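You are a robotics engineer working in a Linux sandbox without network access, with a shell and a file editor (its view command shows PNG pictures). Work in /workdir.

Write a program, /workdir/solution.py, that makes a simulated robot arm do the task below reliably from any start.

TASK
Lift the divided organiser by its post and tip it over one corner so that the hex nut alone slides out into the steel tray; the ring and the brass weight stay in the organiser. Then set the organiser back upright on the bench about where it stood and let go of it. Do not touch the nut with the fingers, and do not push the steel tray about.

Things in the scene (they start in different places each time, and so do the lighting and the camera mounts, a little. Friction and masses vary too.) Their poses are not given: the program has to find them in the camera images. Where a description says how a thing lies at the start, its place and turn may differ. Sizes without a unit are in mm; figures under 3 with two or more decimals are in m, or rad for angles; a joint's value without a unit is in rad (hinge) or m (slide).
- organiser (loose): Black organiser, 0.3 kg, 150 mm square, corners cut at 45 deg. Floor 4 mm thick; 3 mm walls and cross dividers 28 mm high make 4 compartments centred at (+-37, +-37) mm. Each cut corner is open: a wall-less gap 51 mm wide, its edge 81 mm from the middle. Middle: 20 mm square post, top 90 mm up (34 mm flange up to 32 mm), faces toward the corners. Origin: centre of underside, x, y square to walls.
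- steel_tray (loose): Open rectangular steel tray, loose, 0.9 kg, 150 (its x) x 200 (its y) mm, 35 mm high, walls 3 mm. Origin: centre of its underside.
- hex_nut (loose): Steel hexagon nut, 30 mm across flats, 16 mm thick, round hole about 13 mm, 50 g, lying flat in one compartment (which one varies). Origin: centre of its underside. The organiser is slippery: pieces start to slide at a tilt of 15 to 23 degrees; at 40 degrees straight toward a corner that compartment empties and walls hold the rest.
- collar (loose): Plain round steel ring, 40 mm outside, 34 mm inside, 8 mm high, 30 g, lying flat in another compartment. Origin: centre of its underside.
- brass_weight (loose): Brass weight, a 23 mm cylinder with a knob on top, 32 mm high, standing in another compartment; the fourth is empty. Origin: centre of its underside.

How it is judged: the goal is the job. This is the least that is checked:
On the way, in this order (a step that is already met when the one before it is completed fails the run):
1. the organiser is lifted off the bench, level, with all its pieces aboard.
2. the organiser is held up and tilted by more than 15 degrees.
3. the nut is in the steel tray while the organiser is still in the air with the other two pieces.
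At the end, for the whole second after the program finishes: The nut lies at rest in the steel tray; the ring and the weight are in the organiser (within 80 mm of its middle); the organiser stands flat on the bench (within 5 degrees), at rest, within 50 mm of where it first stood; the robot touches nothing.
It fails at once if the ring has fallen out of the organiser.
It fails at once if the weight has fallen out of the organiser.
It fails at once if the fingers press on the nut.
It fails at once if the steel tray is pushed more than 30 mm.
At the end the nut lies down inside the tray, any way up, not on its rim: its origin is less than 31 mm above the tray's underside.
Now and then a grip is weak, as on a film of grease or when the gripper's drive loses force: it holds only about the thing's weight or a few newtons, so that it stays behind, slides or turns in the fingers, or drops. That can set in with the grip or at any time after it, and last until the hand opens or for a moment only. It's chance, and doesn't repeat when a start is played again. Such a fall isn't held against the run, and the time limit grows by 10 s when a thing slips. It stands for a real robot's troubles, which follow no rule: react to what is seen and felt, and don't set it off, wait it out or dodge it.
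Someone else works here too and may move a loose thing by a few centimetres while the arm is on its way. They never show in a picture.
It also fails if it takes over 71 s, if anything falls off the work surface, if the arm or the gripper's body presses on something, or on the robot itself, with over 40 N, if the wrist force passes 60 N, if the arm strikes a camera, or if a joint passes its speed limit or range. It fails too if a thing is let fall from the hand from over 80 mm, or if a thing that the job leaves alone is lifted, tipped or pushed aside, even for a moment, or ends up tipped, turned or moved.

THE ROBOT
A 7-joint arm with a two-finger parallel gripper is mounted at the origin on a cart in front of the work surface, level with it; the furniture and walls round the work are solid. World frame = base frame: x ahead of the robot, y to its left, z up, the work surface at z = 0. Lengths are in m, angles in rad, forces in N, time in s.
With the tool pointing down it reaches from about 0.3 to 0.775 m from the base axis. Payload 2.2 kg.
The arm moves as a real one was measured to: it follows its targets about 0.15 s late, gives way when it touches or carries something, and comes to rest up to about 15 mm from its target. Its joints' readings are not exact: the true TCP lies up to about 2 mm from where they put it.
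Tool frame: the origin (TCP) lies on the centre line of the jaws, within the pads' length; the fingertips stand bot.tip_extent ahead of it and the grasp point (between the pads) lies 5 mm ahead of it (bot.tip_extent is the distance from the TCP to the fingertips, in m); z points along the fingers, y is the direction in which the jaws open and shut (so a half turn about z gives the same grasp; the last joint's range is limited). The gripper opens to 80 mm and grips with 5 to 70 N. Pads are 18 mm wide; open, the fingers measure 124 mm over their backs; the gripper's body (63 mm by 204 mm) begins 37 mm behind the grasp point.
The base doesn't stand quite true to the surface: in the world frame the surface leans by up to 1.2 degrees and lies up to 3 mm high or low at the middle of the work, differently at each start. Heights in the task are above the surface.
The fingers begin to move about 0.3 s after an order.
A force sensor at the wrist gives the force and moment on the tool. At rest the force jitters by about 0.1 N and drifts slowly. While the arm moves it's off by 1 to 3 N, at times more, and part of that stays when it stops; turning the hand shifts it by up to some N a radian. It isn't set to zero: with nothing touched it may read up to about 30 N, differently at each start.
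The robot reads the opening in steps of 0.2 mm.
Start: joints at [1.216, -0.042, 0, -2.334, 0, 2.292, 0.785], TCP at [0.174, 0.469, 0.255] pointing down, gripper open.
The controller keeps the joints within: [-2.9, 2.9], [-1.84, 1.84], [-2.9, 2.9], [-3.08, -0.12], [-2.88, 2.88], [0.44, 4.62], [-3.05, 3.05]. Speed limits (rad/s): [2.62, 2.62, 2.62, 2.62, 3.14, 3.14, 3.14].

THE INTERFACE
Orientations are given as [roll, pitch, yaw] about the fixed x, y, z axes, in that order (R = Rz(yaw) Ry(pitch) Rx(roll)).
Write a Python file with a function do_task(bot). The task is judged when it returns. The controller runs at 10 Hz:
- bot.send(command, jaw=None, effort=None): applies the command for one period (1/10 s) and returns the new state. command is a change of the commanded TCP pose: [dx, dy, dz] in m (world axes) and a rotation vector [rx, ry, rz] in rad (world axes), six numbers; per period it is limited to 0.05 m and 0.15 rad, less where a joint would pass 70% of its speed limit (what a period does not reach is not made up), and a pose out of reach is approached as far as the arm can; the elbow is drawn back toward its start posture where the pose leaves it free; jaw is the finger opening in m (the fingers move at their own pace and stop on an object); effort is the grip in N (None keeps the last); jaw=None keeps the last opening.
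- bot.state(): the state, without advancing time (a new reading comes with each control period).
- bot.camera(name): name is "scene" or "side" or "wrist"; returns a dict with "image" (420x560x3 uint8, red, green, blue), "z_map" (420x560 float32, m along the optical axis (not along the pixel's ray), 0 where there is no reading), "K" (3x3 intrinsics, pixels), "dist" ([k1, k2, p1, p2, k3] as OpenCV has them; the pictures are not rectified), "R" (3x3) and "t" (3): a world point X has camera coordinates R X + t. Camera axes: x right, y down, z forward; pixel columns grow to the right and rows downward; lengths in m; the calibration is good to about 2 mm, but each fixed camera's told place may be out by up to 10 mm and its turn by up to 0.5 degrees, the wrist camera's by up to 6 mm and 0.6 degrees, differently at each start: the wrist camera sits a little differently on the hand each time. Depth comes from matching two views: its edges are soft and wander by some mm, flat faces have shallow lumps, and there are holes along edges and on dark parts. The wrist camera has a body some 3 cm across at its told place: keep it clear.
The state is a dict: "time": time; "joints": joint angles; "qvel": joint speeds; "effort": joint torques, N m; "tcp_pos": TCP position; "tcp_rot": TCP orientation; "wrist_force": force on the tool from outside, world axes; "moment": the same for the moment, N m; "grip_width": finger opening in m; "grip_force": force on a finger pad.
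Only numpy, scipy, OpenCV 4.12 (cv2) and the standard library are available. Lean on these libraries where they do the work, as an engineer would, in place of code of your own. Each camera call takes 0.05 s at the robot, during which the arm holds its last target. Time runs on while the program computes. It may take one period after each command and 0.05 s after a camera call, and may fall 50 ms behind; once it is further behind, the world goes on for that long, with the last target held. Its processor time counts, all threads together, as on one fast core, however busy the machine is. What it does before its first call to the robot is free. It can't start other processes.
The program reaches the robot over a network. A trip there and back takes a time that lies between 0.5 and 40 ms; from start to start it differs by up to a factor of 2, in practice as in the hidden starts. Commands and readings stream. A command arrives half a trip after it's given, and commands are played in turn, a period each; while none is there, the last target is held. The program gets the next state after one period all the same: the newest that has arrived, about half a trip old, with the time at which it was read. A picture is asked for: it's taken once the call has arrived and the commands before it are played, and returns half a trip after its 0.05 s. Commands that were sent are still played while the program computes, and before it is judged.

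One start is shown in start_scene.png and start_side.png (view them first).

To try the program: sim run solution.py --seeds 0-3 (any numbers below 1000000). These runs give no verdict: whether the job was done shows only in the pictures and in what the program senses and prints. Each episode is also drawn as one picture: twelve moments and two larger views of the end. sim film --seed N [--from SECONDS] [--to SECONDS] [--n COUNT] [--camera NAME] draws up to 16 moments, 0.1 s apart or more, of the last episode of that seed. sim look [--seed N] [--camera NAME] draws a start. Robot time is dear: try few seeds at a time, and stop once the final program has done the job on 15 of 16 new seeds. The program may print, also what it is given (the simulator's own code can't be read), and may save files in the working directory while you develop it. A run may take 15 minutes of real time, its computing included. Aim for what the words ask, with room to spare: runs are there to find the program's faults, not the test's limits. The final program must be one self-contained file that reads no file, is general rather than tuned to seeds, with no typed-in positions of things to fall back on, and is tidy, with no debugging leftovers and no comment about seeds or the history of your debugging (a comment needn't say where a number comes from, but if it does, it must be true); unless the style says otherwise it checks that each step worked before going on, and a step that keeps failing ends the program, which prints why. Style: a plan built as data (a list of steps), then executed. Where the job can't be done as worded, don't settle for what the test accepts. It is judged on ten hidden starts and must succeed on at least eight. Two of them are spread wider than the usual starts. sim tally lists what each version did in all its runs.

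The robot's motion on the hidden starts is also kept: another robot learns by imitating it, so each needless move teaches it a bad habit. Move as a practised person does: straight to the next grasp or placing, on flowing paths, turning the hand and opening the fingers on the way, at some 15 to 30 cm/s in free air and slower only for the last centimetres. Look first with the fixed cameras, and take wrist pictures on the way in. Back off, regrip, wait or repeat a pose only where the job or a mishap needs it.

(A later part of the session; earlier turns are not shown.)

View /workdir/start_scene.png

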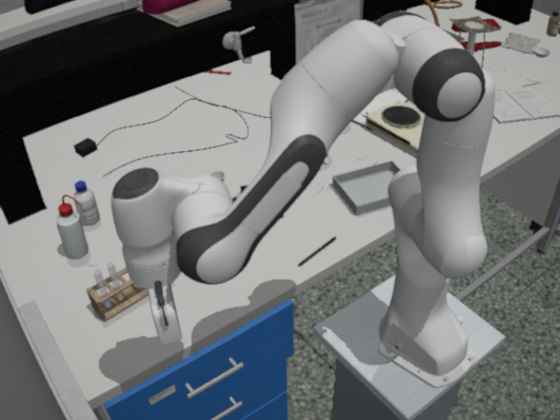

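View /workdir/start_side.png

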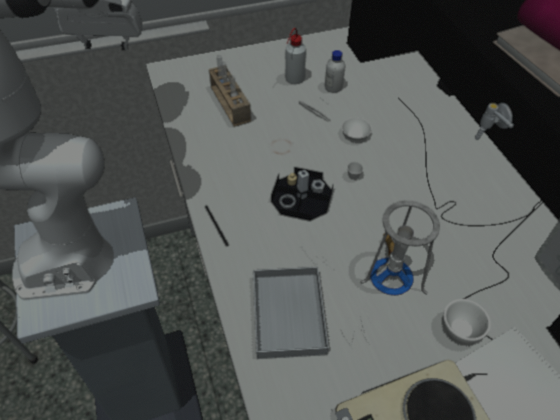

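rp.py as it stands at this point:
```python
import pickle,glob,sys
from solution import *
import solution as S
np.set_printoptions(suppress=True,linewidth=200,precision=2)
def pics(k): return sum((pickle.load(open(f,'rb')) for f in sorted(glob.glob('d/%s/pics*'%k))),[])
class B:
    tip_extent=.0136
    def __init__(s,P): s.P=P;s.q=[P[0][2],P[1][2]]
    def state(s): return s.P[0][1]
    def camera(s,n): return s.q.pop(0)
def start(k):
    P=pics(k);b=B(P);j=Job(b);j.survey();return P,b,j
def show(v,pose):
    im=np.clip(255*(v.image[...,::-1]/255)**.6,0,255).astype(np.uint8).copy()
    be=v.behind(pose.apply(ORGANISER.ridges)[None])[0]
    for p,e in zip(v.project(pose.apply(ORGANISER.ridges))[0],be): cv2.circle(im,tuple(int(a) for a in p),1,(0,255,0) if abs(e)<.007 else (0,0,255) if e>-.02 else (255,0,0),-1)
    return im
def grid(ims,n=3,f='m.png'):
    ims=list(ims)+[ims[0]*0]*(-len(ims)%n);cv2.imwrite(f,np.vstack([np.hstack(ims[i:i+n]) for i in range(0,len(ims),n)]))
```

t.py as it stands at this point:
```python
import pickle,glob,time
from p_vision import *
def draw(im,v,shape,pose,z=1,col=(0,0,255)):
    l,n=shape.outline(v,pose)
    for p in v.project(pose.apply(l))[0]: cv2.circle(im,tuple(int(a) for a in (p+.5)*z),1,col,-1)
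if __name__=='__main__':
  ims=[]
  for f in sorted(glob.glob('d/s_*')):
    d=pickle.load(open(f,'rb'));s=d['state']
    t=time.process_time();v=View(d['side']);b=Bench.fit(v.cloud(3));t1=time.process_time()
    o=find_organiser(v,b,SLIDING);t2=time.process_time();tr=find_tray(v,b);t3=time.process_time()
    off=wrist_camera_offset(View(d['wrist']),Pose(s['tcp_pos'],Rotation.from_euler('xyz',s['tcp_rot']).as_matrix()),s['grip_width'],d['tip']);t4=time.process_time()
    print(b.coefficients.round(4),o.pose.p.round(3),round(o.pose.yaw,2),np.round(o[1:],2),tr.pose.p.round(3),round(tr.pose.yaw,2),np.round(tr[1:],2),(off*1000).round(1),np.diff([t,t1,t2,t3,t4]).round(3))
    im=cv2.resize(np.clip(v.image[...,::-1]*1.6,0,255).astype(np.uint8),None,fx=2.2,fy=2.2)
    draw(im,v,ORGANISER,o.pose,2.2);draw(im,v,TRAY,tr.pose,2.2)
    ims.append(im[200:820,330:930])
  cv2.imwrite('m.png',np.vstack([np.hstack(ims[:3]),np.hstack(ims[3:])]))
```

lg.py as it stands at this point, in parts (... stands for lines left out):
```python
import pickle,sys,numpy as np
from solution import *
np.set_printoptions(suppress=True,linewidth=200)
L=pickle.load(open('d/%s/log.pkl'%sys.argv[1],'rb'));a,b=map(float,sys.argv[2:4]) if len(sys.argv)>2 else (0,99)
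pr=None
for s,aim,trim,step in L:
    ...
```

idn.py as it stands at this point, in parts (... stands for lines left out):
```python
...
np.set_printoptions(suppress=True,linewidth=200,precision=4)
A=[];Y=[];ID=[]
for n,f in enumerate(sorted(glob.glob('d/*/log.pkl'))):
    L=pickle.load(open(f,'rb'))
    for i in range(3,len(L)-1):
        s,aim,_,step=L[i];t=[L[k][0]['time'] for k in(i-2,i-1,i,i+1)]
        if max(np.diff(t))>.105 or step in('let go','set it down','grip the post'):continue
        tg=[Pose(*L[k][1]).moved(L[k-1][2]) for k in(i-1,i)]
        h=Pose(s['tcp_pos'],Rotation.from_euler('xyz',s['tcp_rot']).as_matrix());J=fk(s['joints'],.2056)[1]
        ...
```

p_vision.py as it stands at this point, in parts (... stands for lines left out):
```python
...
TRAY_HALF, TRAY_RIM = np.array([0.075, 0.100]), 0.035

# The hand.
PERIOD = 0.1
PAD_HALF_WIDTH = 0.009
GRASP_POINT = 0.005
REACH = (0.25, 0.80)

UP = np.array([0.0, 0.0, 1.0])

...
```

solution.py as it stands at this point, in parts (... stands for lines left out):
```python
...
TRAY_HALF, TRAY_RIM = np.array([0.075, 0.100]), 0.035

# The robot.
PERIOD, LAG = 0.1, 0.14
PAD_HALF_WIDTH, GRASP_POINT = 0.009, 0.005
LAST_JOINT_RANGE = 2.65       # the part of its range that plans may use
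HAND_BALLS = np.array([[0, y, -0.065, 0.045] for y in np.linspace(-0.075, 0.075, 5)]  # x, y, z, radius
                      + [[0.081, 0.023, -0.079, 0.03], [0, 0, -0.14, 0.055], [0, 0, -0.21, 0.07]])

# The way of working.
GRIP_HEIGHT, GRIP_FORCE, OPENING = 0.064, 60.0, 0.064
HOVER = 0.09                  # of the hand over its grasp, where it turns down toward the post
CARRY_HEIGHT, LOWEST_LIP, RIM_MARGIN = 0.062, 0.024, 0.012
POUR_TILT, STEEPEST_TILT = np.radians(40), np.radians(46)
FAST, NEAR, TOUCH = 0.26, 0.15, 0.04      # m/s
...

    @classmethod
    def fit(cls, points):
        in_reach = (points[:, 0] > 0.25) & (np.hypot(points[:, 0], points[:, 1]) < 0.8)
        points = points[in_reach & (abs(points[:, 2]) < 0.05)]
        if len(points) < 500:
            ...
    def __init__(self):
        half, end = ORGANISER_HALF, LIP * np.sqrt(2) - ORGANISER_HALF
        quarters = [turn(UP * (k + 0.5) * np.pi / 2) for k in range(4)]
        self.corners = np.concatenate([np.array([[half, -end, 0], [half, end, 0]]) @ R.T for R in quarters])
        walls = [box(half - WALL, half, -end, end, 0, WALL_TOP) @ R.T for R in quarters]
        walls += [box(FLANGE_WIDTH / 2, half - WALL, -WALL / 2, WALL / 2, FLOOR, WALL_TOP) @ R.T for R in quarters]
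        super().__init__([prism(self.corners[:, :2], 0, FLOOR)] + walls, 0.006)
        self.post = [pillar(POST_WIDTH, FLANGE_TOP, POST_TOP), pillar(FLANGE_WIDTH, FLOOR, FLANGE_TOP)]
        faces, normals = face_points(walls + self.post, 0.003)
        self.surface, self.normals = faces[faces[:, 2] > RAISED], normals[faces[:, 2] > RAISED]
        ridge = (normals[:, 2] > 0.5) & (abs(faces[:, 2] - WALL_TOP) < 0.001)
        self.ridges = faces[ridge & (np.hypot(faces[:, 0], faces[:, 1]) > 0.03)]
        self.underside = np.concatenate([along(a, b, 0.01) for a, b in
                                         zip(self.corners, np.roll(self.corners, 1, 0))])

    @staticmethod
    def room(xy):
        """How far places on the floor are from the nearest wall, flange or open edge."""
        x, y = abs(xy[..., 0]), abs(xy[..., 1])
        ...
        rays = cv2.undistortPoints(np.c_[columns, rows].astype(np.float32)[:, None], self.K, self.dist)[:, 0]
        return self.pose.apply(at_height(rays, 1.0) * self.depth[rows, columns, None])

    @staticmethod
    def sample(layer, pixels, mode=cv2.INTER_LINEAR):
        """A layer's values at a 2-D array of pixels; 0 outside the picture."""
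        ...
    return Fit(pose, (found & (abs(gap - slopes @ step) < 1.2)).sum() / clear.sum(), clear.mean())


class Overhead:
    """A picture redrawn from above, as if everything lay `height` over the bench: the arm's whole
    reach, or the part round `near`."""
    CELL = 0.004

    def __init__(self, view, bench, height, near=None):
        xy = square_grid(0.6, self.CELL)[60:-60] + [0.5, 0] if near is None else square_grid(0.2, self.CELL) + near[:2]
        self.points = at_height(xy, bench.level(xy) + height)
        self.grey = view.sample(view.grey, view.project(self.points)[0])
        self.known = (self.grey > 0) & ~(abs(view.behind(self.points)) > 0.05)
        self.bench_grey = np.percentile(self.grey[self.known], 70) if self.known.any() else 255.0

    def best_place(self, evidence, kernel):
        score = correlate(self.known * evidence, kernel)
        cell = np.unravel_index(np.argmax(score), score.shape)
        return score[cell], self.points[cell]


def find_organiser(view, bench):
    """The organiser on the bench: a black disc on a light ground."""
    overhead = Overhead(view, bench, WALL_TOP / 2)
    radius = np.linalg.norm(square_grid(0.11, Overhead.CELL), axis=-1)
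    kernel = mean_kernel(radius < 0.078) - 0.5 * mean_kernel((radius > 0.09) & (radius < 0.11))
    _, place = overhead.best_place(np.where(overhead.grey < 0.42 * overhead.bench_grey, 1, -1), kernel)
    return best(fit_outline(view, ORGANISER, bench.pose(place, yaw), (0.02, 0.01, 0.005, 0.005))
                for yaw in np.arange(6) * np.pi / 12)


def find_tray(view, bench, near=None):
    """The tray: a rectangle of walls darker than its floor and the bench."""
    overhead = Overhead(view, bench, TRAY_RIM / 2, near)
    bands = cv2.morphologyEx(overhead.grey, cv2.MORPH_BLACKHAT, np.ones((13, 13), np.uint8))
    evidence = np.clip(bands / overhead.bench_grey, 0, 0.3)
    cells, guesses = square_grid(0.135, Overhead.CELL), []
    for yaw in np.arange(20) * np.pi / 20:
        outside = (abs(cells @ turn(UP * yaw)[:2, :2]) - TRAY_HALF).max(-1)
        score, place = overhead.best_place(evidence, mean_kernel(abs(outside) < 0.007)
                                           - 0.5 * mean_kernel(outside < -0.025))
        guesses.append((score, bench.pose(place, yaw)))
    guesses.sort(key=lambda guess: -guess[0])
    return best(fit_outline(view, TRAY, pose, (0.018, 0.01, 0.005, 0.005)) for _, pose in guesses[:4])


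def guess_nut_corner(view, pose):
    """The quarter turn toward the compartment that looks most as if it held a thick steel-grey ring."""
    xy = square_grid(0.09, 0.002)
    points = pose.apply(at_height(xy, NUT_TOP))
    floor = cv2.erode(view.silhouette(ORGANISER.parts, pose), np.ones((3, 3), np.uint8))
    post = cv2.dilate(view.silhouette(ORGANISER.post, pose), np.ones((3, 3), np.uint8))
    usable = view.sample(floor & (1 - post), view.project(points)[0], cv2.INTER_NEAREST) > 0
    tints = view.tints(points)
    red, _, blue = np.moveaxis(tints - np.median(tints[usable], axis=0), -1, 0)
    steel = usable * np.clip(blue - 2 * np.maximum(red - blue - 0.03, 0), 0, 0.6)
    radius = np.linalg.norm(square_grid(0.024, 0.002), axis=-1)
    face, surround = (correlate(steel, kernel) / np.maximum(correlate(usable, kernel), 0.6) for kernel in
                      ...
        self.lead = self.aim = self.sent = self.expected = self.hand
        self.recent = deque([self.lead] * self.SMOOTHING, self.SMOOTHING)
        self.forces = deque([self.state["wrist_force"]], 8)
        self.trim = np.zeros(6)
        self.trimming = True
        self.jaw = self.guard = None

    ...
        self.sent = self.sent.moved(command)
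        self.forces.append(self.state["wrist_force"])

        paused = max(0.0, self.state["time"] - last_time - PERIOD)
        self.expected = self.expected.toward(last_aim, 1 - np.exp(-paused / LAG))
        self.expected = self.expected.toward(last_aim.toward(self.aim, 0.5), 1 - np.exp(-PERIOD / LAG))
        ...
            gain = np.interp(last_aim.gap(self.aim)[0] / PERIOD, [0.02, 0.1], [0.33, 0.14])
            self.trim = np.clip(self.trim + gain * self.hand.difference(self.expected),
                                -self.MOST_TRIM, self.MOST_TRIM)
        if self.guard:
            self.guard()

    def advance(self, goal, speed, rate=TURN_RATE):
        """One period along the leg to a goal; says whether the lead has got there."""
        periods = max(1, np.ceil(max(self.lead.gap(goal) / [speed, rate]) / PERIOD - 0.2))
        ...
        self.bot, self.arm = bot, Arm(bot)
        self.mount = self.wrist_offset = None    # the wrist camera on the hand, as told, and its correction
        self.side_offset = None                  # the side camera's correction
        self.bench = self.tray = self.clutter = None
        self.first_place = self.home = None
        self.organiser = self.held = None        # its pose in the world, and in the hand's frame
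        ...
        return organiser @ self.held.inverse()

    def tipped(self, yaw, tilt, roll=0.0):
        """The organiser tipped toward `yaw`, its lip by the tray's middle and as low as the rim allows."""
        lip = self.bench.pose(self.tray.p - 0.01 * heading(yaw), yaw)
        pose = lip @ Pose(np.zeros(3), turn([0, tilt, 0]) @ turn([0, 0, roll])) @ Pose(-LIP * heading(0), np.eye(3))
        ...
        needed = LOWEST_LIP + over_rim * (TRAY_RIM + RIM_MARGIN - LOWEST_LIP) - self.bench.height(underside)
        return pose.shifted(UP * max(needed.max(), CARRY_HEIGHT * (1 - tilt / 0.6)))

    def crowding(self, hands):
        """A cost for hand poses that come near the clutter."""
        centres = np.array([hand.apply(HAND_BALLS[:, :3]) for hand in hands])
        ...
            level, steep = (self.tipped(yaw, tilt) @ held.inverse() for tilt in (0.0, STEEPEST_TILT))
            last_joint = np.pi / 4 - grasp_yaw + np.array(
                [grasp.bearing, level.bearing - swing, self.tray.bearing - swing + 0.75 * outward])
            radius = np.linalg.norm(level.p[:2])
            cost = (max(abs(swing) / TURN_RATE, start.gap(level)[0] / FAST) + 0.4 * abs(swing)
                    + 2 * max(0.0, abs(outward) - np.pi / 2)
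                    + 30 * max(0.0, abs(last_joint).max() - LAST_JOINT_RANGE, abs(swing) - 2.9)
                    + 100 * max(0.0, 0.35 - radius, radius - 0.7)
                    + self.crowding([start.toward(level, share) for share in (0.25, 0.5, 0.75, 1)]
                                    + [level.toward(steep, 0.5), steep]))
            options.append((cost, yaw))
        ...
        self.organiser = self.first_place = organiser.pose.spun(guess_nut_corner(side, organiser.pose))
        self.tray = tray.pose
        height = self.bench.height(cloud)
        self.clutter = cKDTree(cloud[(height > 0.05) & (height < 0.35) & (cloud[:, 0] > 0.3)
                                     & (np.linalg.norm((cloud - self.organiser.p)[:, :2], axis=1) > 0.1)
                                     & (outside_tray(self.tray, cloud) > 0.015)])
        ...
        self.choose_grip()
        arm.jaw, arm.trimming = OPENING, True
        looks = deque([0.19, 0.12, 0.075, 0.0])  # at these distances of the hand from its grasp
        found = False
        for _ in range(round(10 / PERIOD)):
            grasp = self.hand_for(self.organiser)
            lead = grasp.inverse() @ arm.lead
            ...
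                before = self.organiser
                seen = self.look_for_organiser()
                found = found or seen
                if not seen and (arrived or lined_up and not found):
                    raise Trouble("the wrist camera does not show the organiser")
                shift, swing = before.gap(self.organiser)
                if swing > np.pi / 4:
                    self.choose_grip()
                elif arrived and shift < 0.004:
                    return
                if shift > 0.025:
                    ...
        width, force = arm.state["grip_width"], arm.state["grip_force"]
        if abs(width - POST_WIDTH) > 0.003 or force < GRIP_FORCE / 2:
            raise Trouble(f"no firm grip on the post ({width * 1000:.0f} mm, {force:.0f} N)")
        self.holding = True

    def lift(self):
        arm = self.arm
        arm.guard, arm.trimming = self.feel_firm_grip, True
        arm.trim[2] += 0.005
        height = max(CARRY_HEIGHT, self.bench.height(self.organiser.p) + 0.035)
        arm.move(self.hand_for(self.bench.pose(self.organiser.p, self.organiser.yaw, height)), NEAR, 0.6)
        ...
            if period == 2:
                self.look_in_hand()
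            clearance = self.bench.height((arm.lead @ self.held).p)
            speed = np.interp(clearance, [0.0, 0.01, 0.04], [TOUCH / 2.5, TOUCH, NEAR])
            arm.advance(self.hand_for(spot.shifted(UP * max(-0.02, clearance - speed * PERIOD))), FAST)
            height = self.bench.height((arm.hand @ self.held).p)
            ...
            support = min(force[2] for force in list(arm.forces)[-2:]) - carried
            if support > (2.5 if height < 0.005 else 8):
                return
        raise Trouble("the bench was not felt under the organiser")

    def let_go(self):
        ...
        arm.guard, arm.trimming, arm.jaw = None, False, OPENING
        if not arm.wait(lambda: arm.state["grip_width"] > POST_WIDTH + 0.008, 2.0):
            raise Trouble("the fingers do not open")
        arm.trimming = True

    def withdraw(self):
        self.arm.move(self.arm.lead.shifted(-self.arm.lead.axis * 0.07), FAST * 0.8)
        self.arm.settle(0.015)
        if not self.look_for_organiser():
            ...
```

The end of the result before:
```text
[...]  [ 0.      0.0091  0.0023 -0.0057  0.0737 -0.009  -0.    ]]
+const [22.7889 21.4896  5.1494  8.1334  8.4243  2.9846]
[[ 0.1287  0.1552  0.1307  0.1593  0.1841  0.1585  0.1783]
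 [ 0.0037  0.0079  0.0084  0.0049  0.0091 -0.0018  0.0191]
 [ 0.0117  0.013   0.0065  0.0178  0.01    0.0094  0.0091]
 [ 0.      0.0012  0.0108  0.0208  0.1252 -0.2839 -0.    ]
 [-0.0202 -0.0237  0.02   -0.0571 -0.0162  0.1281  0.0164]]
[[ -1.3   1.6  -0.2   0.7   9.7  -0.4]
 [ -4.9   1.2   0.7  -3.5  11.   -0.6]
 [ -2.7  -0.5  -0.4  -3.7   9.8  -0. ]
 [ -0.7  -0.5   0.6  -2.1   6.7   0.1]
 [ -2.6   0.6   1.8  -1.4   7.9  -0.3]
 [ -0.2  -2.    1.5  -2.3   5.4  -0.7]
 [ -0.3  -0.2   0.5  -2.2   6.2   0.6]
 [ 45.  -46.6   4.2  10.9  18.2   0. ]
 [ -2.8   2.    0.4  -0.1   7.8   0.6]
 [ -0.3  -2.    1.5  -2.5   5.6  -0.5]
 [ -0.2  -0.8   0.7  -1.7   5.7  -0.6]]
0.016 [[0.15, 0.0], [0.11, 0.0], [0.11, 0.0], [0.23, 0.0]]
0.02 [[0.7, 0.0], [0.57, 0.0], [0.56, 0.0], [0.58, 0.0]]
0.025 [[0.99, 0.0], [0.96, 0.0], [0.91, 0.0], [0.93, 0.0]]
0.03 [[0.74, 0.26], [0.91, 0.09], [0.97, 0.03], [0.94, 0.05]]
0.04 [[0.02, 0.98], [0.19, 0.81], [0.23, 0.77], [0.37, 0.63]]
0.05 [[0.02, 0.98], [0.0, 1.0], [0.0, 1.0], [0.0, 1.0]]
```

```bash
cd /workdir; sed -i "s#    L=pickle.load(open(f,'rb'))#    if '792304' in f: continue\n    L=pickle.load(open(f,'rb'))#" idn.py; python3 idn.py
sed -i '/^for h in/,$d' nut2d.py; cat >> nut2d.py <<'E'
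for h in(.035,.04,.045,.05,.055,.06,.07):
    print(h,[np.round(run(np.radians(r),h,200,m),2).tolist() for r in(18,30) for m in((.15,.3),(.3,.5),(.5,.9))])
E
python3 nut2d.py
cat > t7.py <<'E'
from rp import *
for k in('663089','812217','042255','823741','562607','101013','114759'):
    L=pickle.load(open('d/%s/log.pkl'%k,'rb'));P=pics(k);z0=[l[0]['tcp_pos'][2] for l in L if l[3]=='grip the post'][-1]-.064
    o=[]
    for s,_,_,st in L:
        R=Rotation.from_euler('xyz',s['tcp_rot']).as_matrix();t=np.arccos(-R[2,2])
        if st.startswith('tip') and t>.33:o.append('%.0f:%.0f'%(np.degrees(t),1e3*(s['tcp_pos'][2]-z0-.081*np.sin(t)-.064*np.cos(t))))
    print(k,o)
E
python3 t7.py
```

```text
(644, 6, 35)
lag [5.3137 5.1127 6.5174 3.5049 3.505  3.6599]
[[0.1477 0.2051 0.1675 0.2007 0.2151 0.2302 0.2172]]
+fric [5.0206 4.6396 5.7949 2.9195 2.7658 3.1605]
[[0.1242 0.1658 0.1488 0.1806 0.1832 0.1783 0.1802]
 [0.0077 0.0152 0.0047 0.0097 0.0127 0.0205 0.0223]]
+load [4.9874 4.6224 5.133  2.8195 2.6758 3.1544]
[[ 0.1235  0.164   0.148   0.1762  0.185   0.174   0.1823]
 [ 0.0083  0.0121  0.005   0.0098  0.0118  0.0201  0.0214]
 [ 0.      0.0091 -0.0002 -0.0053 -0.0316 -0.0105 -0.    ]]
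+acc [4.5748 3.3041 3.902  2.332  2.5251 3.0141]
[[ 0.1325  0.1679  0.1373  0.1732  0.1856  0.171   0.1781]
 [ 0.0052  0.0082  0.0052  0.0069  0.0108  0.0162  0.0216]
 [ 0.0101  0.0146  0.0107  0.0152  0.0123  0.0166  0.0092]
 [ 0.      0.0093  0.0029 -0.0059  0.0867 -0.0093 -0.    ]]
+const [4.4681 3.3097 3.7461 2.2592 2.5675 2.9013]
[[ 0.1352  0.1686  0.1383  0.1748  0.1867  0.171   0.182 ]
 [ 0.0053  0.008   0.005   0.0061  0.0112  0.0172  0.0206]
 [ 0.0105  0.015   0.0115  0.016   0.0125  0.0171  0.0097]
 [ 0.      0.0058  0.0038 -0.0021  0.0917 -0.0069 -0.    ]
 [ 0.0197 -0.0071 -0.0174 -0.0066  0.0054 -0.0006  0.0022]]
[[ 0.9 -0.  -0.4  1.6 -0.9 -1.1]
 [-0.   0.8 -0.1 -0.2  0.1 -0.4]
 [-0.5 -0.5 -1.1 -0.2  0.2 -0.1]
 [ 0.2 -0.3 -0.2  0.3 -0.4  0.3]
 [-1.   0.   0.8 -0.3 -0.7  0.1]
 [-0.8 -1.2  1.1 -0.2 -0.3  0.1]
 [-0.  -0.3 -0.4  0.4 -0.1  0.7]
 [-0.9  0.1 -0.1  0.9  0.1  0.1]
 [-0.9 -1.1  1.  -0.3 -0.3  0.3]
 [-0.4 -0.3  0.   0.6  0.  -0.1]]
0.035 [[0.68, 0.32], [0.26, 0.74], [0.23, 0.77], [0.9, 0.1], [0.38, 0.62], [0.36, 0.64]]
0.04 [[0.18, 0.82], [0.05, 0.95], [0.04, 0.96], [0.46, 0.54], [0.18, 0.82], [0.2, 0.8]]
0.045 [[0.01, 0.99], [0.0, 1.0], [0.0, 1.0], [0.09, 0.91], [0.02, 0.98], [0.02, 0.98]]
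0.05 [[0.03, 0.97], [0.0, 1.0], [0.0, 1.0], [0.0, 1.0], [0.0, 1.0], [0.0, 1.0]]
0.055 [[0.06, 0.94], [0.04, 0.96], [0.02, 0.98], [0.0, 1.0], [0.0, 1.0], [0.0, 1.0]]
0.06 [[0.25, 0.75], [0.15, 0.85], [0.1, 0.9], [0.04, 0.96], [0.0, 1.0], [0.0, 1.0]]
0.07 [[0.39, 0.61], [0.4, 0.6], [0.3, 0.7], [0.16, 0.84], [0.1, 0.9], [0.06, 0.94]]
663089 ['20:37', '23:37', '25:37']
812217 ['21:23', '23:22']
042255 ['19:36', '22:34', '24:33']
823741 ['21:19', '23:17']
562607 ['20:38', '22:37', '25:37']
101013 ['20:35', '23:35', '25:35', '29:34', '30:33']
114759 ['22:30', '24:28']
```

```bash
cd /workdir; cat > t8.py <<'E'
import glob,pickle,numpy as np
np.set_printoptions(suppress=True,linewidth=200,precision=1)
Ls=[pickle.load(open(f,'rb')) for f in sorted(glob.glob('d/*/log.pkl')) if '792304' not in f]
for lag in(.15,.165,.18,.195):
  for m in(.004,.007,.01,.013):
    E=[];Z=[]
    for L in Ls:
        x=L[0][0]['tcp_pos'].copy();v=np.zeros(3);prev=x.copy();e=[]
        for i in range(1,len(L)):
            tg=L[i][1][0]+L[i-1][2][:3];dt=L[i][0]['time']-L[i-1][0]['time']
            for u in np.arange(.1-dt+.01,.1001,.01):
                v+=.01*((prev+(tg-prev)*np.clip(u/.1,0,1)-x)-lag*v)/m;x+=.01*v
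            prev=tg;e.append(L[i][0]['tcp_pos']-x)
        e=np.array(e);E.append(np.diff(e,axis=0));n=[i for i in range(len(L)) if L[i][3]=='grip the post'][0];Z.append(e[n+2]-e[n-5:n-2].mean(0))
    print(lag,m,np.concatenate(E).std(0)*1e3,np.mean(Z,0)*1e3,np.std(Z,0)*1e3)
E
python3 t8.py
cat > t9.py <<'E'
from rp import *
P=pics('792304');v=View(P[0][2]);b=Bench.fit(v.cloud(3));o=Overhead(v,b,.014)
cv2.imwrite('m.png',cv2.resize(np.hstack([o.grey,o.known*255,(o.grey<.42*o.bench_grey)*255]).astype(np.uint8),None,fx=2,fy=2));print(o.bench_grey)
E
python3 t9.py
```

View /workdir/m.png

```text
0.15 0.004 [2.  3.1 2.5] [ 5.8  1.  -4.8] [1.4 1.  1.5]
0.15 0.007 [1.9 2.9 2.3] [ 5.9  0.8 -4.7] [1.3 1.  1.4]
0.15 0.01 [1.8 2.6 2.1] [ 6.   0.6 -4.5] [1.2 1.  1.4]
0.15 0.013 [1.7 2.4 1.9] [ 6.2  0.4 -4.4] [1.2 1.  1.5]
0.165 0.004 [2.  3.1 2.5] [ 5.6  1.1 -3.1] [1.4 1.  1.4]
0.165 0.007 [1.9 2.9 2.3] [ 5.8  0.9 -2.8] [1.3 1.  1.4]
0.165 0.01 [1.8 2.7 2.1] [ 5.9  0.7 -2.6] [1.3 1.  1.4]
0.165 0.013 [1.8 2.5 2. ] [ 6.1  0.4 -2.3] [1.2 1.1 1.5]
0.18 0.004 [2.  3.1 2.5] [ 5.4  1.3 -1.4] [1.4 1.  1.4]
0.18 0.007 [1.9 3.  2.3] [ 5.6  1.  -1.1] [1.3 1.  1.3]
0.18 0.01 [1.9 2.8 2.1] [ 5.8  0.8 -0.8] [1.3 1.  1.3]
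0.18 0.013 [1.8 2.6 2. ] [ 6.   0.5 -0.4] [1.2 1.1 1.4]
0.195 0.004 [2.  3.2 2.5] [5.2 1.5 0.2] [1.4 1.  1.3]
0.195 0.007 [2.  3.  2.3] [5.4 1.2 0.5] [1.4 1.  1.3]
0.195 0.01 [1.9 2.9 2.2] [5.6 1.  0.9] [1.3 1.1 1.3]
0.195 0.013 [1.9 2.8 2.1] [5.9 0.7 1.3] [1.3 1.1 1.4]
125.0
```

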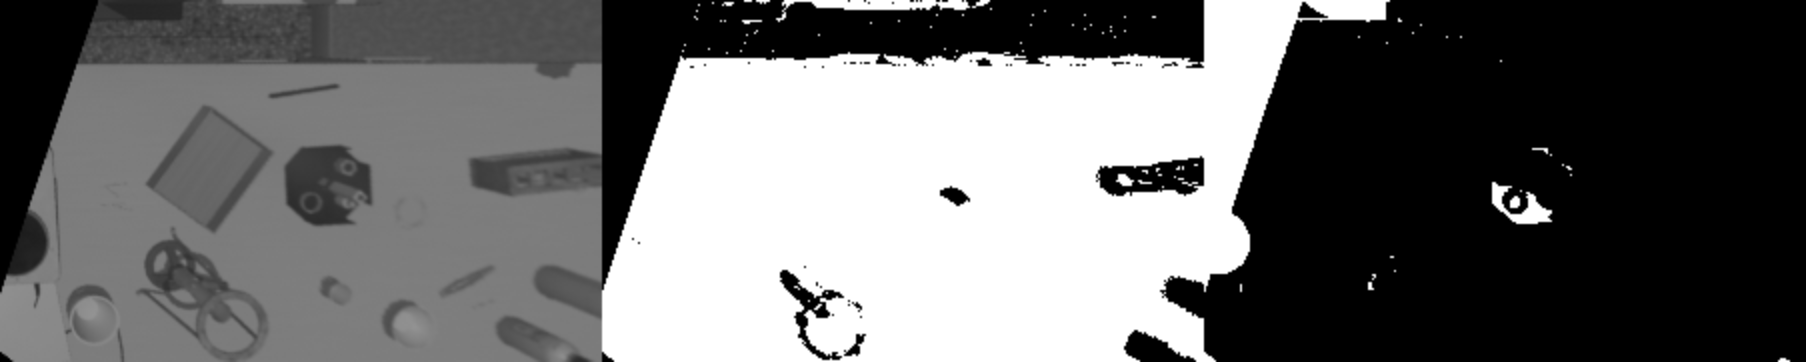

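```bash
cd /workdir; cat > ed.py <<'E'
s=open('solution.py').read()
def rep(a,b):
    global s
    assert s.count(a)==1,(s.count(a),a)
    s=s.replace(a,b)
def between(a,b,new):
    global s
    i=s.index(a);j=s.index(b,i);s=s[:i]+new+s[j:]
def save(): open('solution.py','w').write(s)
E
python3 - <<'E'
from ed import *
between('class Overhead:','def guess_nut_corner','''class Overhead:
    """A picture redrawn from above, as if everything lay `height` over the bench: all within the
    arm's reach, or the part round `near`."""
    CELL = 0.004

    def __init__(self, view, bench, height, near=None):
        if near is None:
            xy = square_grid(REACH - 0.1, self.CELL)[85:-85] + [(BENCH_FROM + REACH) / 2, 0]
        else:
            xy = square_grid(0.2, self.CELL) + near[:2]
        self.points = at_height(xy, bench.level(xy) + height)
        self.in_reach = np.linalg.norm(xy, axis=-1) < REACH
        self.grey = view.sample(view.grey, view.project(self.points)[0])
        self.known = (self.grey > 0) & ~(abs(view.behind(self.points)) > 0.05)
        self.bench_grey = np.percentile(self.grey[self.known], 70) if self.known.any() else 255.0

    def best_places(self, evidence, kernels, count):
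        """Places well apart where one of the kernels answers most strongly, with that kernel's number."""
        scores = np.array([correlate(self.known * evidence, kernel) for kernel in kernels])
        score = np.where(self.in_reach, scores.max(0), -np.inf)
        for _ in range(count):
            cell = np.unravel_index(np.argmax(score), score.shape)
            yield self.points[cell], np.argmax(scores[:, cell[0], cell[1]])
            score[np.linalg.norm(self.points - self.points[cell], axis=-1) < 0.03] = -np.inf


def find_organiser(view, bench):
    """The organiser on the bench: a dark disc on a light ground, with a post standing in its middle."""
    overhead = Overhead(view, bench, WALL_TOP / 2)
    radius = np.linalg.norm(square_grid(0.11, Overhead.CELL), axis=-1)
    kernel = mean_kernel(radius < 0.078) - mean_kernel((radius > 0.088) & (radius < 0.11))
    darkness = np.clip(1 - overhead.grey / overhead.bench_grey, 0, 0.65)
    cloud = view.cloud(2)
    tall = cloud[abs(bench.height(cloud) - 0.075) < 0.025]
    places = [place for place, _ in overhead.best_places(darkness, [kernel], 6)]
    place = max(places, key=lambda place: (np.linalg.norm((tall - place)[:, :2], axis=1) < 0.025).sum() >= 4)
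    return best(fit_outline(view, ORGANISER, bench.pose(place, yaw), (0.02, 0.01, 0.005, 0.005))
                for yaw in np.arange(6) * np.pi / 12)


def find_tray(view, bench, near=None):
    """The tray: a rectangle of walls darker than its floor and the bench."""
    overhead = Overhead(view, bench, TRAY_RIM / 2, near)
    bands = cv2.morphologyEx(overhead.grey, cv2.MORPH_BLACKHAT, np.ones((13, 13), np.uint8))
    evidence = np.clip(bands / overhead.bench_grey, 0, 0.25)
    cells, yaws = square_grid(0.135, Overhead.CELL), np.arange(24) * np.pi / 24
    outsides = [(abs(cells @ turn(UP * yaw)[:2, :2]) - TRAY_HALF).max(-1) for yaw in yaws]
    kernels = [mean_kernel(abs(outside) < 0.007) - 0.5 * mean_kernel(outside < -0.025) for outside in outsides]
    return best(fit_outline(view, TRAY, bench.pose(place, yaws[k]), (0.018, 0.01, 0.005, 0.005))
                for place, k in overhead.best_places(evidence, kernels, 4))


''')
rep('PERIOD, LAG = 0.1, 0.14\n','''PERIOD = 0.1
LAG, INERTIA = 0.175, 0.013   # s and s^2: the arm follows its target as a damped spring
SAG = 0.008                   # under the organiser's weight
BENCH_FROM, REACH = 0.2, 0.78  # the bench is looked for ahead of the first and within the second
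''')
rep('(points[:, 0] > 0.25) & (np.hypot(points[:, 0], points[:, 1]) < 0.8)','(points[:, 0] > BENCH_FROM) & (np.hypot(points[:, 0], points[:, 1]) < REACH)')
rep('GRIP_HEIGHT, GRIP_FORCE, OPENING = 0.064,','GRIP_HEIGHT, GRIP_FORCE, OPENING = 0.065,')
rep('CARRY_HEIGHT, LOWEST_LIP, RIM_MARGIN = 0.062, 0.024, 0.012','CARRY_HEIGHT = 0.06\nLIP_HEIGHT = 0.05             # clear of the tray\'s rim, and room for the nut to turn right over and land flat')
between('        self.underside = np','    @staticmethod\n    def room','\n')
rep('self.corners = np.concatenate','corners = np.concatenate');rep('prism(self.corners[','prism(corners[')
between('        """The organiser tipped toward `yaw`','    def crowding','''        """The organiser tipped toward `yaw`, its lip a little short of the tray's middle."""
        height = np.interp(tilt, [0, np.radians(15)], [CARRY_HEIGHT, LIP_HEIGHT]) + 0.026 * abs(roll) * np.sin(tilt)
        lip = self.bench.pose(self.tray.p - 0.02 * heading(yaw), yaw, height)
        return lip @ Pose(np.zeros(3), turn([0, tilt, 0]) @ turn([0, 0, roll])) @ Pose(-LIP * heading(0), np.eye(3))

''')
between('        paused = max(0.0','        if self.guard','''        self.follow_model(last_aim, self.state["time"] - last_time)
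        if self.trimming:
            gain = np.interp(np.linalg.norm(self.velocity[:3]), [0.02, 0.09], [0.3, 0.05])
            self.trim = np.clip(self.trim + gain * self.hand.difference(self.expected),
                                -self.MOST_TRIM, self.MOST_TRIM)
''')
rep('''    def advance(self, goal''','''    def follow_model(self, last_aim, elapsed):
        """Work out where an arm without friction or sag would be by now."""
        step, change = 0.02, np.zeros(6)
        start, end = self.expected.difference(last_aim), self.expected.difference(self.aim)
        for time_left in np.arange(round(elapsed / step))[::-1] * step:
            target = end + (start - end) * min(1.0, time_left / PERIOD)
            self.velocity += step * (target - change - LAG * self.velocity) / INERTIA
            change += step * self.velocity
        self.expected = self.expected.moved(change)

    def advance(self, goal''')
rep('self.trim = np.zeros(6)\n','self.trim, self.velocity = np.zeros(6), np.zeros(6)\n')
rep('arm.trim[2] += 0.005','arm.trim[2] += SAG')
rep('''        self.holding = True
''','''        x, _, z = arm.hand.inverse().apply(self.organiser.p)
        self.holding, self.held = True, Pose(np.array([x, 0.0, z]), self.held.R)  # the jaws centre the post
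''')
between('            speed = np.interp(clearance','        raise Trouble("the bench was not','''            speed = np.interp(clearance, [0.0, 0.01, 0.04], [TOUCH / 2, TOUCH, NEAR])
            arm.advance(self.hand_for(spot.shifted(UP * max(-0.025, clearance - speed * PERIOD))), FAST)
            height = self.bench.height((arm.hand @ self.held).p)
            if period == 0 or (period <= 4 and height > 0.015):
                carried = arm.steady_force[2]
            if arm.state["wrist_force"][2] - carried > (2.5 if height < 0.003 else 12):
                arm.halt()
                return
''')
rep('''        arm.trimming = True

    def withdraw''','''        arm.trimming = True

    def withdraw''')
rep('self.arm.lead.axis * 0.07), FAST * 0.8)','self.arm.lead.axis * 0.065), NEAR)')
rep('''        found = False
        for _ in''','''        found, misses = False, 0
        for _ in''')
rep('''                if not seen and (arrived or lined_up and not found):
''','''                misses += lined_up and not seen
                if misses > 4:
''')
rep('elif arrived and shift < 0.004:','elif arrived and seen and shift < 0.004:')
rep('''                    + 100 * max(0.0, 0.35 - radius, radius - 0.7)
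''','''                    + 100 * max(0.0, 0.35 - radius, radius - 0.7, self.bench_edge + ORGANISER_HALF - level.p[0])
''')
rep('cost = (max(abs(swing) / TURN_RATE, start.gap(level)[0] / FAST) + 0.4 * abs(swing)','cost = (max(turning, travel) + 0.4 * (turning + travel)')
rep('''            radius = np.linalg.norm(level.p[:2])
''','''            radius = np.linalg.norm(level.p[:2])
            turning, travel = abs(swing) / TURN_RATE, start.gap(level)[0] / FAST
''')
rep('''        self.clutter = cKDTree(cloud[(height > 0.05)''','''        self.bench_edge = np.percentile(cloud[(abs(height) < 0.008) & (cloud[:, 0] > BENCH_FROM), 0], 0.5)
        self.clutter = cKDTree(cloud[(height > 0.05)''')
rep('(cloud[:, 0] > 0.3)','(cloud[:, 0] > self.bench_edge)')
rep('self.bench = self.tray = self.clutter = None','self.bench = self.bench_edge = self.tray = self.clutter = None')
save()
E
cat > probe2.py <<'E'
import pickle
def do_task(bot):
    s=bot.state();P=[(n,s,bot.camera(n)) for n in("side","wrist")]
    k='%06d'%(int(P[0][2]['image'].sum())%1000000);print(k)
    pickle.dump(P,open('/workdir/d/st_%s.pkl'%k,'wb'))
E
sim run probe2.py --seeds 100-123 | grep -c ran
cat > t10.py <<'E'
from rp import *
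from t import draw
import time
ims=[]
src=[pickle.load(open(f,'rb')) for f in sorted(glob.glob('d/st_*'))]+[pickle.load(open(f,'rb'))[:2] for f in sorted(glob.glob('d/*/pics000.pkl'))]
for P in src:
    b=B(P);j=Job(b);t=time.process_time();j.survey();j.choose_grip();t=time.process_time()-t
    v=View(P[0][2]);o=find_organiser(v,j.bench)
    ob=S.best;al=[]
    def spy(f): f=list(f);al.append([x.match for x in f]);return ob(f)
    S.best=spy;find_tray(v,j.bench);find_organiser(v,j.bench);S.best=ob
    c,y=j.best_pour(j.held)
    print(len(ims),j.organiser.p[:2],j.tray.p[:2],np.array(al[0]),np.array(al[1]),'edge %.3f cost %.1f pour %.0f swing %.0f in %.0f t%.2f'%(j.bench_edge,c,np.degrees(y-j.tray.bearing),np.degrees(wrap(y-j.organiser.yaw)),np.degrees(j.arm.hand.gap(j.hand_for(j.organiser))[1]),t),j.wrist_offset*1e3)
    im=cv2.resize(np.clip(v.image[...,::-1]*1.5,0,255).astype(np.uint8),None,fx=1.3,fy=1.3)
    draw(im,v,TRAY,j.tray,1.3)
    a,e=(v.project(j.organiser.apply(np.array([[.085,0,.01],[.12,0,.01]])))[0]*1.3).astype(int);cv2.line(im,tuple(map(int,a)),tuple(map(int,e)),(0,200,0),2)
    im=im[130:490,240:520].copy();cv2.putText(im,str(len(ims)),(0,20),0,.7,(0,0,255),2);ims.append(im)
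grid(ims,7)
E
OMP_NUM_THREADS=1 python3 t10.py
```

View /workdir/m.png

```text
24
0 [0.54 0.06] [ 0.48 -0.29] [0.85 0.41 0.41 0.4 ] [0.64 0.55 0.98 0.99 0.96 0.59] edge 0.286 cost 2.3 pour 0 swing -76 in 64 t0.22 [-1.38  0.1  -5.55]
1 [0.61 0.21] [ 0.45 -0.27] [0.72 0.43 0.39 0.35] [0.56 0.56 0.55 0.65 0.99 0.99] edge 0.273 cost 2.6 pour -45 swing -51 in 4 t0.21 [3.9  0.63 1.52]
2 [0.53 0.1 ] [ 0.4 -0.2] [0.78 0.33 0.27 0.34] [0.82 0.51 0.63 0.6  0.53 0.81] edge 0.270 cost 2.4 pour 90 swing -19 in 77 t0.21 [3.1  1.89 2.21]
3 [0.45 0.2 ] [ 0.49 -0.09] [0.77 0.32 0.2  0.32] [0.49 0.58 0.62 0.62 0.88 0.86] edge 0.283 cost 2.6 pour 90 swing -77 in 4 t0.21 [-0.82 -3.05  2.13]
4 [0.46 0.15] [ 0.48 -0.36] [0.71 0.34 0.22 0.29] [0.83 0.63 0.57 0.47 0.63 0.81] edge 0.282 cost 3.9 pour 90 swing -116 in 10 t0.21 [-4.22  2.83 -1.48]
5 [0.5  0.04] [ 0.41 -0.27] [0.99 0.2  0.23 0.33] [0.49 0.93 0.93 0.56 0.55 0.64] edge 0.266 cost 1.4 pour -45 swing -13 in 45 t0.21 [ 2.62 -2.64  0.57]
6 [0.43 0.21] [ 0.4 -0.2] [0.74 0.32 0.31 0.33] [0.9  0.78 0.55 0.58 0.59 0.88] edge 0.281 cost 2.2 pour -45 swing -70 in 19 t0.21 [-1.32 -4.92  1.11]
7 [0.44 0.2 ] [ 0.47 -0.12] [0.81 0.31 0.24 0.29] [0.55 0.69 0.59 0.85 0.83 0.75] edge 0.276 cost 2.1 pour 0 swing -72 in 78 t0.21 [-5.64 -0.14  0.7 ]
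8 [0.56 0.16] [ 0.43 -0.19] [0.82 0.32 0.32 0.28] [0.93 0.99 0.96 0.66 0.68 0.69] edge 0.282 cost 2.2 pour -30 swing -70 in 36 t0.21 [-4.12 -3.62  2.98]
9 [0.61 0.24] [ 0.43 -0.2 ] [0.87 0.36 0.31 0.34] [0.9  0.71 0.63 0.58 0.59 0.92] edge 0.282 cost 2.6 pour -60 swing -79 in 15 t0.21 [ 5.69 -1.    3.44]
10 [0.44 0.11] [ 0.49 -0.16] [0.68 0.3  0.29 0.26] [0.49 1.   1.   0.5  0.63 0.66] edge 0.278 cost 2.3 pour 90 swing -42 in 46 t0.21 [-0.73 -1.12  2.81]
11 [ 0.53 -0.02] [ 0.43 -0.24] [0.7  0.26 0.19 0.19] [0.99 0.99 0.55 0.56 0.63 0.49] edge 0.285 cost 2.1 pour 90 swing -40 in 59 t0.20 [-1.73 -0.29 -4.71]
12 [0.58 0.01] [ 0.39 -0.24] [0.61 0.34 0.25 0.29] [0.64 0.73 0.9  0.62 0.62 0.64] edge 0.284 cost 3.0 pour 105 swing -46 in 41 t0.21 [0.75 0.69 3.15]
13 [0.59 0.15] [ 0.56 -0.09] [0.75 0.45 0.19 0.26] [0.55 0.58 0.53 0.87 0.86 0.71] edge 0.283 cost 0.9 pour -90 swing 24 in 103 t0.21 [3.62 0.16 3.79]
14 [0.56 0.14] [ 0.57 -0.12] [0.89 0.33 0.28 0.18] [0.68 0.6  0.85 0.85 0.65 0.63] edge 0.282 cost 2.5 pour -60 swing 67 in 119 t0.21 [-0.83 -4.78  1.56]
15 [0.44 0.14] [ 0.44 -0.3 ] [0.91 0.48 0.49 0.27] [0.49 0.57 0.63 0.58 0.89 0.85] edge 0.287 cost 2.9 pour 90 swing -13 in 88 t0.21 [ 2.22 -1.25 -2.49]
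16 [0.63 0.15] [ 0.59 -0.12] [0.59 0.45 0.33 0.3 ] [0.64 0.61 0.86 0.84 0.73 0.62] edge 0.279 cost 2.0 pour 15 swing 50 in 26 t0.22 [ 2.25 -0.3   2.95]
17 [0.56 0.1 ] [ 0.46 -0.17] [0.86 0.23 0.18 0.28] [0.53 0.94 0.94 0.5  0.64 0.6 ] edge 0.269 cost 1.3 pour -90 swing 46 in 135 t0.21 [-0.81  2.31 -0.71]
18 [0.61 0.24] [ 0.42 -0.22] [0.73 0.29 0.3  0.29] [0.58 0.99 0.99 0.55 0.56 0.6 ] edge 0.276 cost 2.3 pour -45 swing -3 in 50 t0.22 [ 0.7  -1.79 -1.31]
19 [0.47 0.09] [ 0.51 -0.22] [0.88 0.47 0.47 0.33] [0.58 0.56 0.55 0.55 0.85 0.85] edge 0.279 cost 2.4 pour -15 swing -15 in 3 t0.21 [ 2.89  0.09 -2.65]
20 [0.57 0.02] [ 0.46 -0.22] [0.43 0.33 0.18 0.34] [0.83 0.83 0.6  0.69 0.57 0.82] edge 0.288 cost 1.7 pour -90 swing 64 in 159 t0.22 [ 2.13 -1.01  1.63]
21 [0.62 0.2 ] [ 0.48 -0.2 ] [0.98 0.44 0.41 0.32] [0.99 0.75 0.66 0.61 0.55 0.98] edge 0.290 cost 3.6 pour 90 swing -109 in 16 t0.21 [ 4.6  0.8 -1.9]
22 [0.51 0.22] [ 0.45 -0.27] [0.81 0.35 0.28 0.27] [0.86 0.75 0.6  0.61 0.51 0.89] edge 0.289 cost 2.6 pour -30 swing -57 in 16 t0.21 [-0.67  1.9  -1.8 ]
23 [0.47 0.05] [ 0.39 -0.25] [0.77 0.4  0.34 0.39] [0.65 0.66 0.51 0.76 0.95 0.61] edge 0.279 cost 1.5 pour -45 swing -45 in 13 t0.21 [-1.83  0.95 -4.67]
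24 [0.52 0.02] [ 0.43 -0.19] [0.84 0.23 0.25 0.28] [0.57 0.6  0.52 0.62 0.72 0.77] edge 0.286 cost 0.7 pour -90 swing 1 in 95 t0.21 [-0.25 -1.88  5.15]
25 [0.56 0.22] [ 0.49 -0.13] [0.91 0.51 0.46 0.4 ] [0.83 0.84 0.53 0.69 0.61 0.78] edge 0.281 cost 2.0 pour -45 swing -63 in 23 t0.21 [2.21 3.87 1.98]
26 [0.58 0.11] [ 0.53 -0.12] [0.65 0.16 0.36 0.22] [0.9  0.51 0.64 0.61 0.69 0.85] edge 0.286 cost 2.8 pour 90 swing -91 in 8 t0.21 [ 4.41 -0.62  0.29]
27 [0.56 0.11] [ 0.42 -0.32] [0.72 0.35 0.35 0.34] [0.99 0.68 0.6  0.54 0.52 0.99] edge 0.272 cost 3.8 pour 90 swing -121 in 14 t0.21 [ 0.3  -2.31  2.26]
28 [0.48 0.08] [ 0.46 -0.3 ] [0.73 0.31 0.28 0.32] [0.96 0.98 0.52 0.61 0.71 0.58] edge 0.281 cost 2.1 pour -15 swing -64 in 36 t0.22 [ 4.76 -1.39 -0.52]
29 [0.4  0.18] [ 0.42 -0.3 ] [0.82 0.47 0.46 0.27] [0.58 0.75 0.99 0.99 0.58 0.52] edge 0.280 cost 3.5 pour 90 swing -68 in 37 t0.21 [1.79 2.53 1.72]
30 [0.55 0.14] [ 0.47 -0.3 ] [0.85 0.21 0.16 0.2 ] [1.   0.66 0.57 0.57 0.54 0.99] edge 0.274 cost 3.7 pour 90 swing -117 in 15 t0.21 [ 0.19  0.22 -4.77]
31 [0.51 0.05] [ 0.47 -0.19] [0.77 0.26 0.22 0.28] [0.63 0.58 0.9  0.99 0.99 0.49] edge 0.274 cost 2.3 pour 90 swing -70 in 22 t0.21 [ 3.83  3.19 -1.37]
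32 [0.48 0.23] [ 0.45 -0.31] [0.87 0.41 0.41 0.34] [0.96 0.96 0.51 0.66 0.54 0.55] edge 0.273 cost 2.4 pour -45 swing -0 in 59 t0.21 [ 2.71 -2.3   3.53]
33 [0.41 0.19] [ 0.41 -0.23] [0.7  0.33 0.3  0.38] [0.86 0.85 0.57 0.66 0.63 0.54] edge 0.275 cost 3.0 pour 90 swing -39 in 60 t0.21 [-3.88 -1.6  -1.99]
34 [0.51 0.2 ] [ 0.43 -0.27] [0.67 0.27 0.28 0.17] [0.98 0.61 0.61 0.57 0.56 0.99] edge 0.275 cost 3.3 pour 90 swing -24 in 78 t0.22 [-0.18  1.59  2.19]
```

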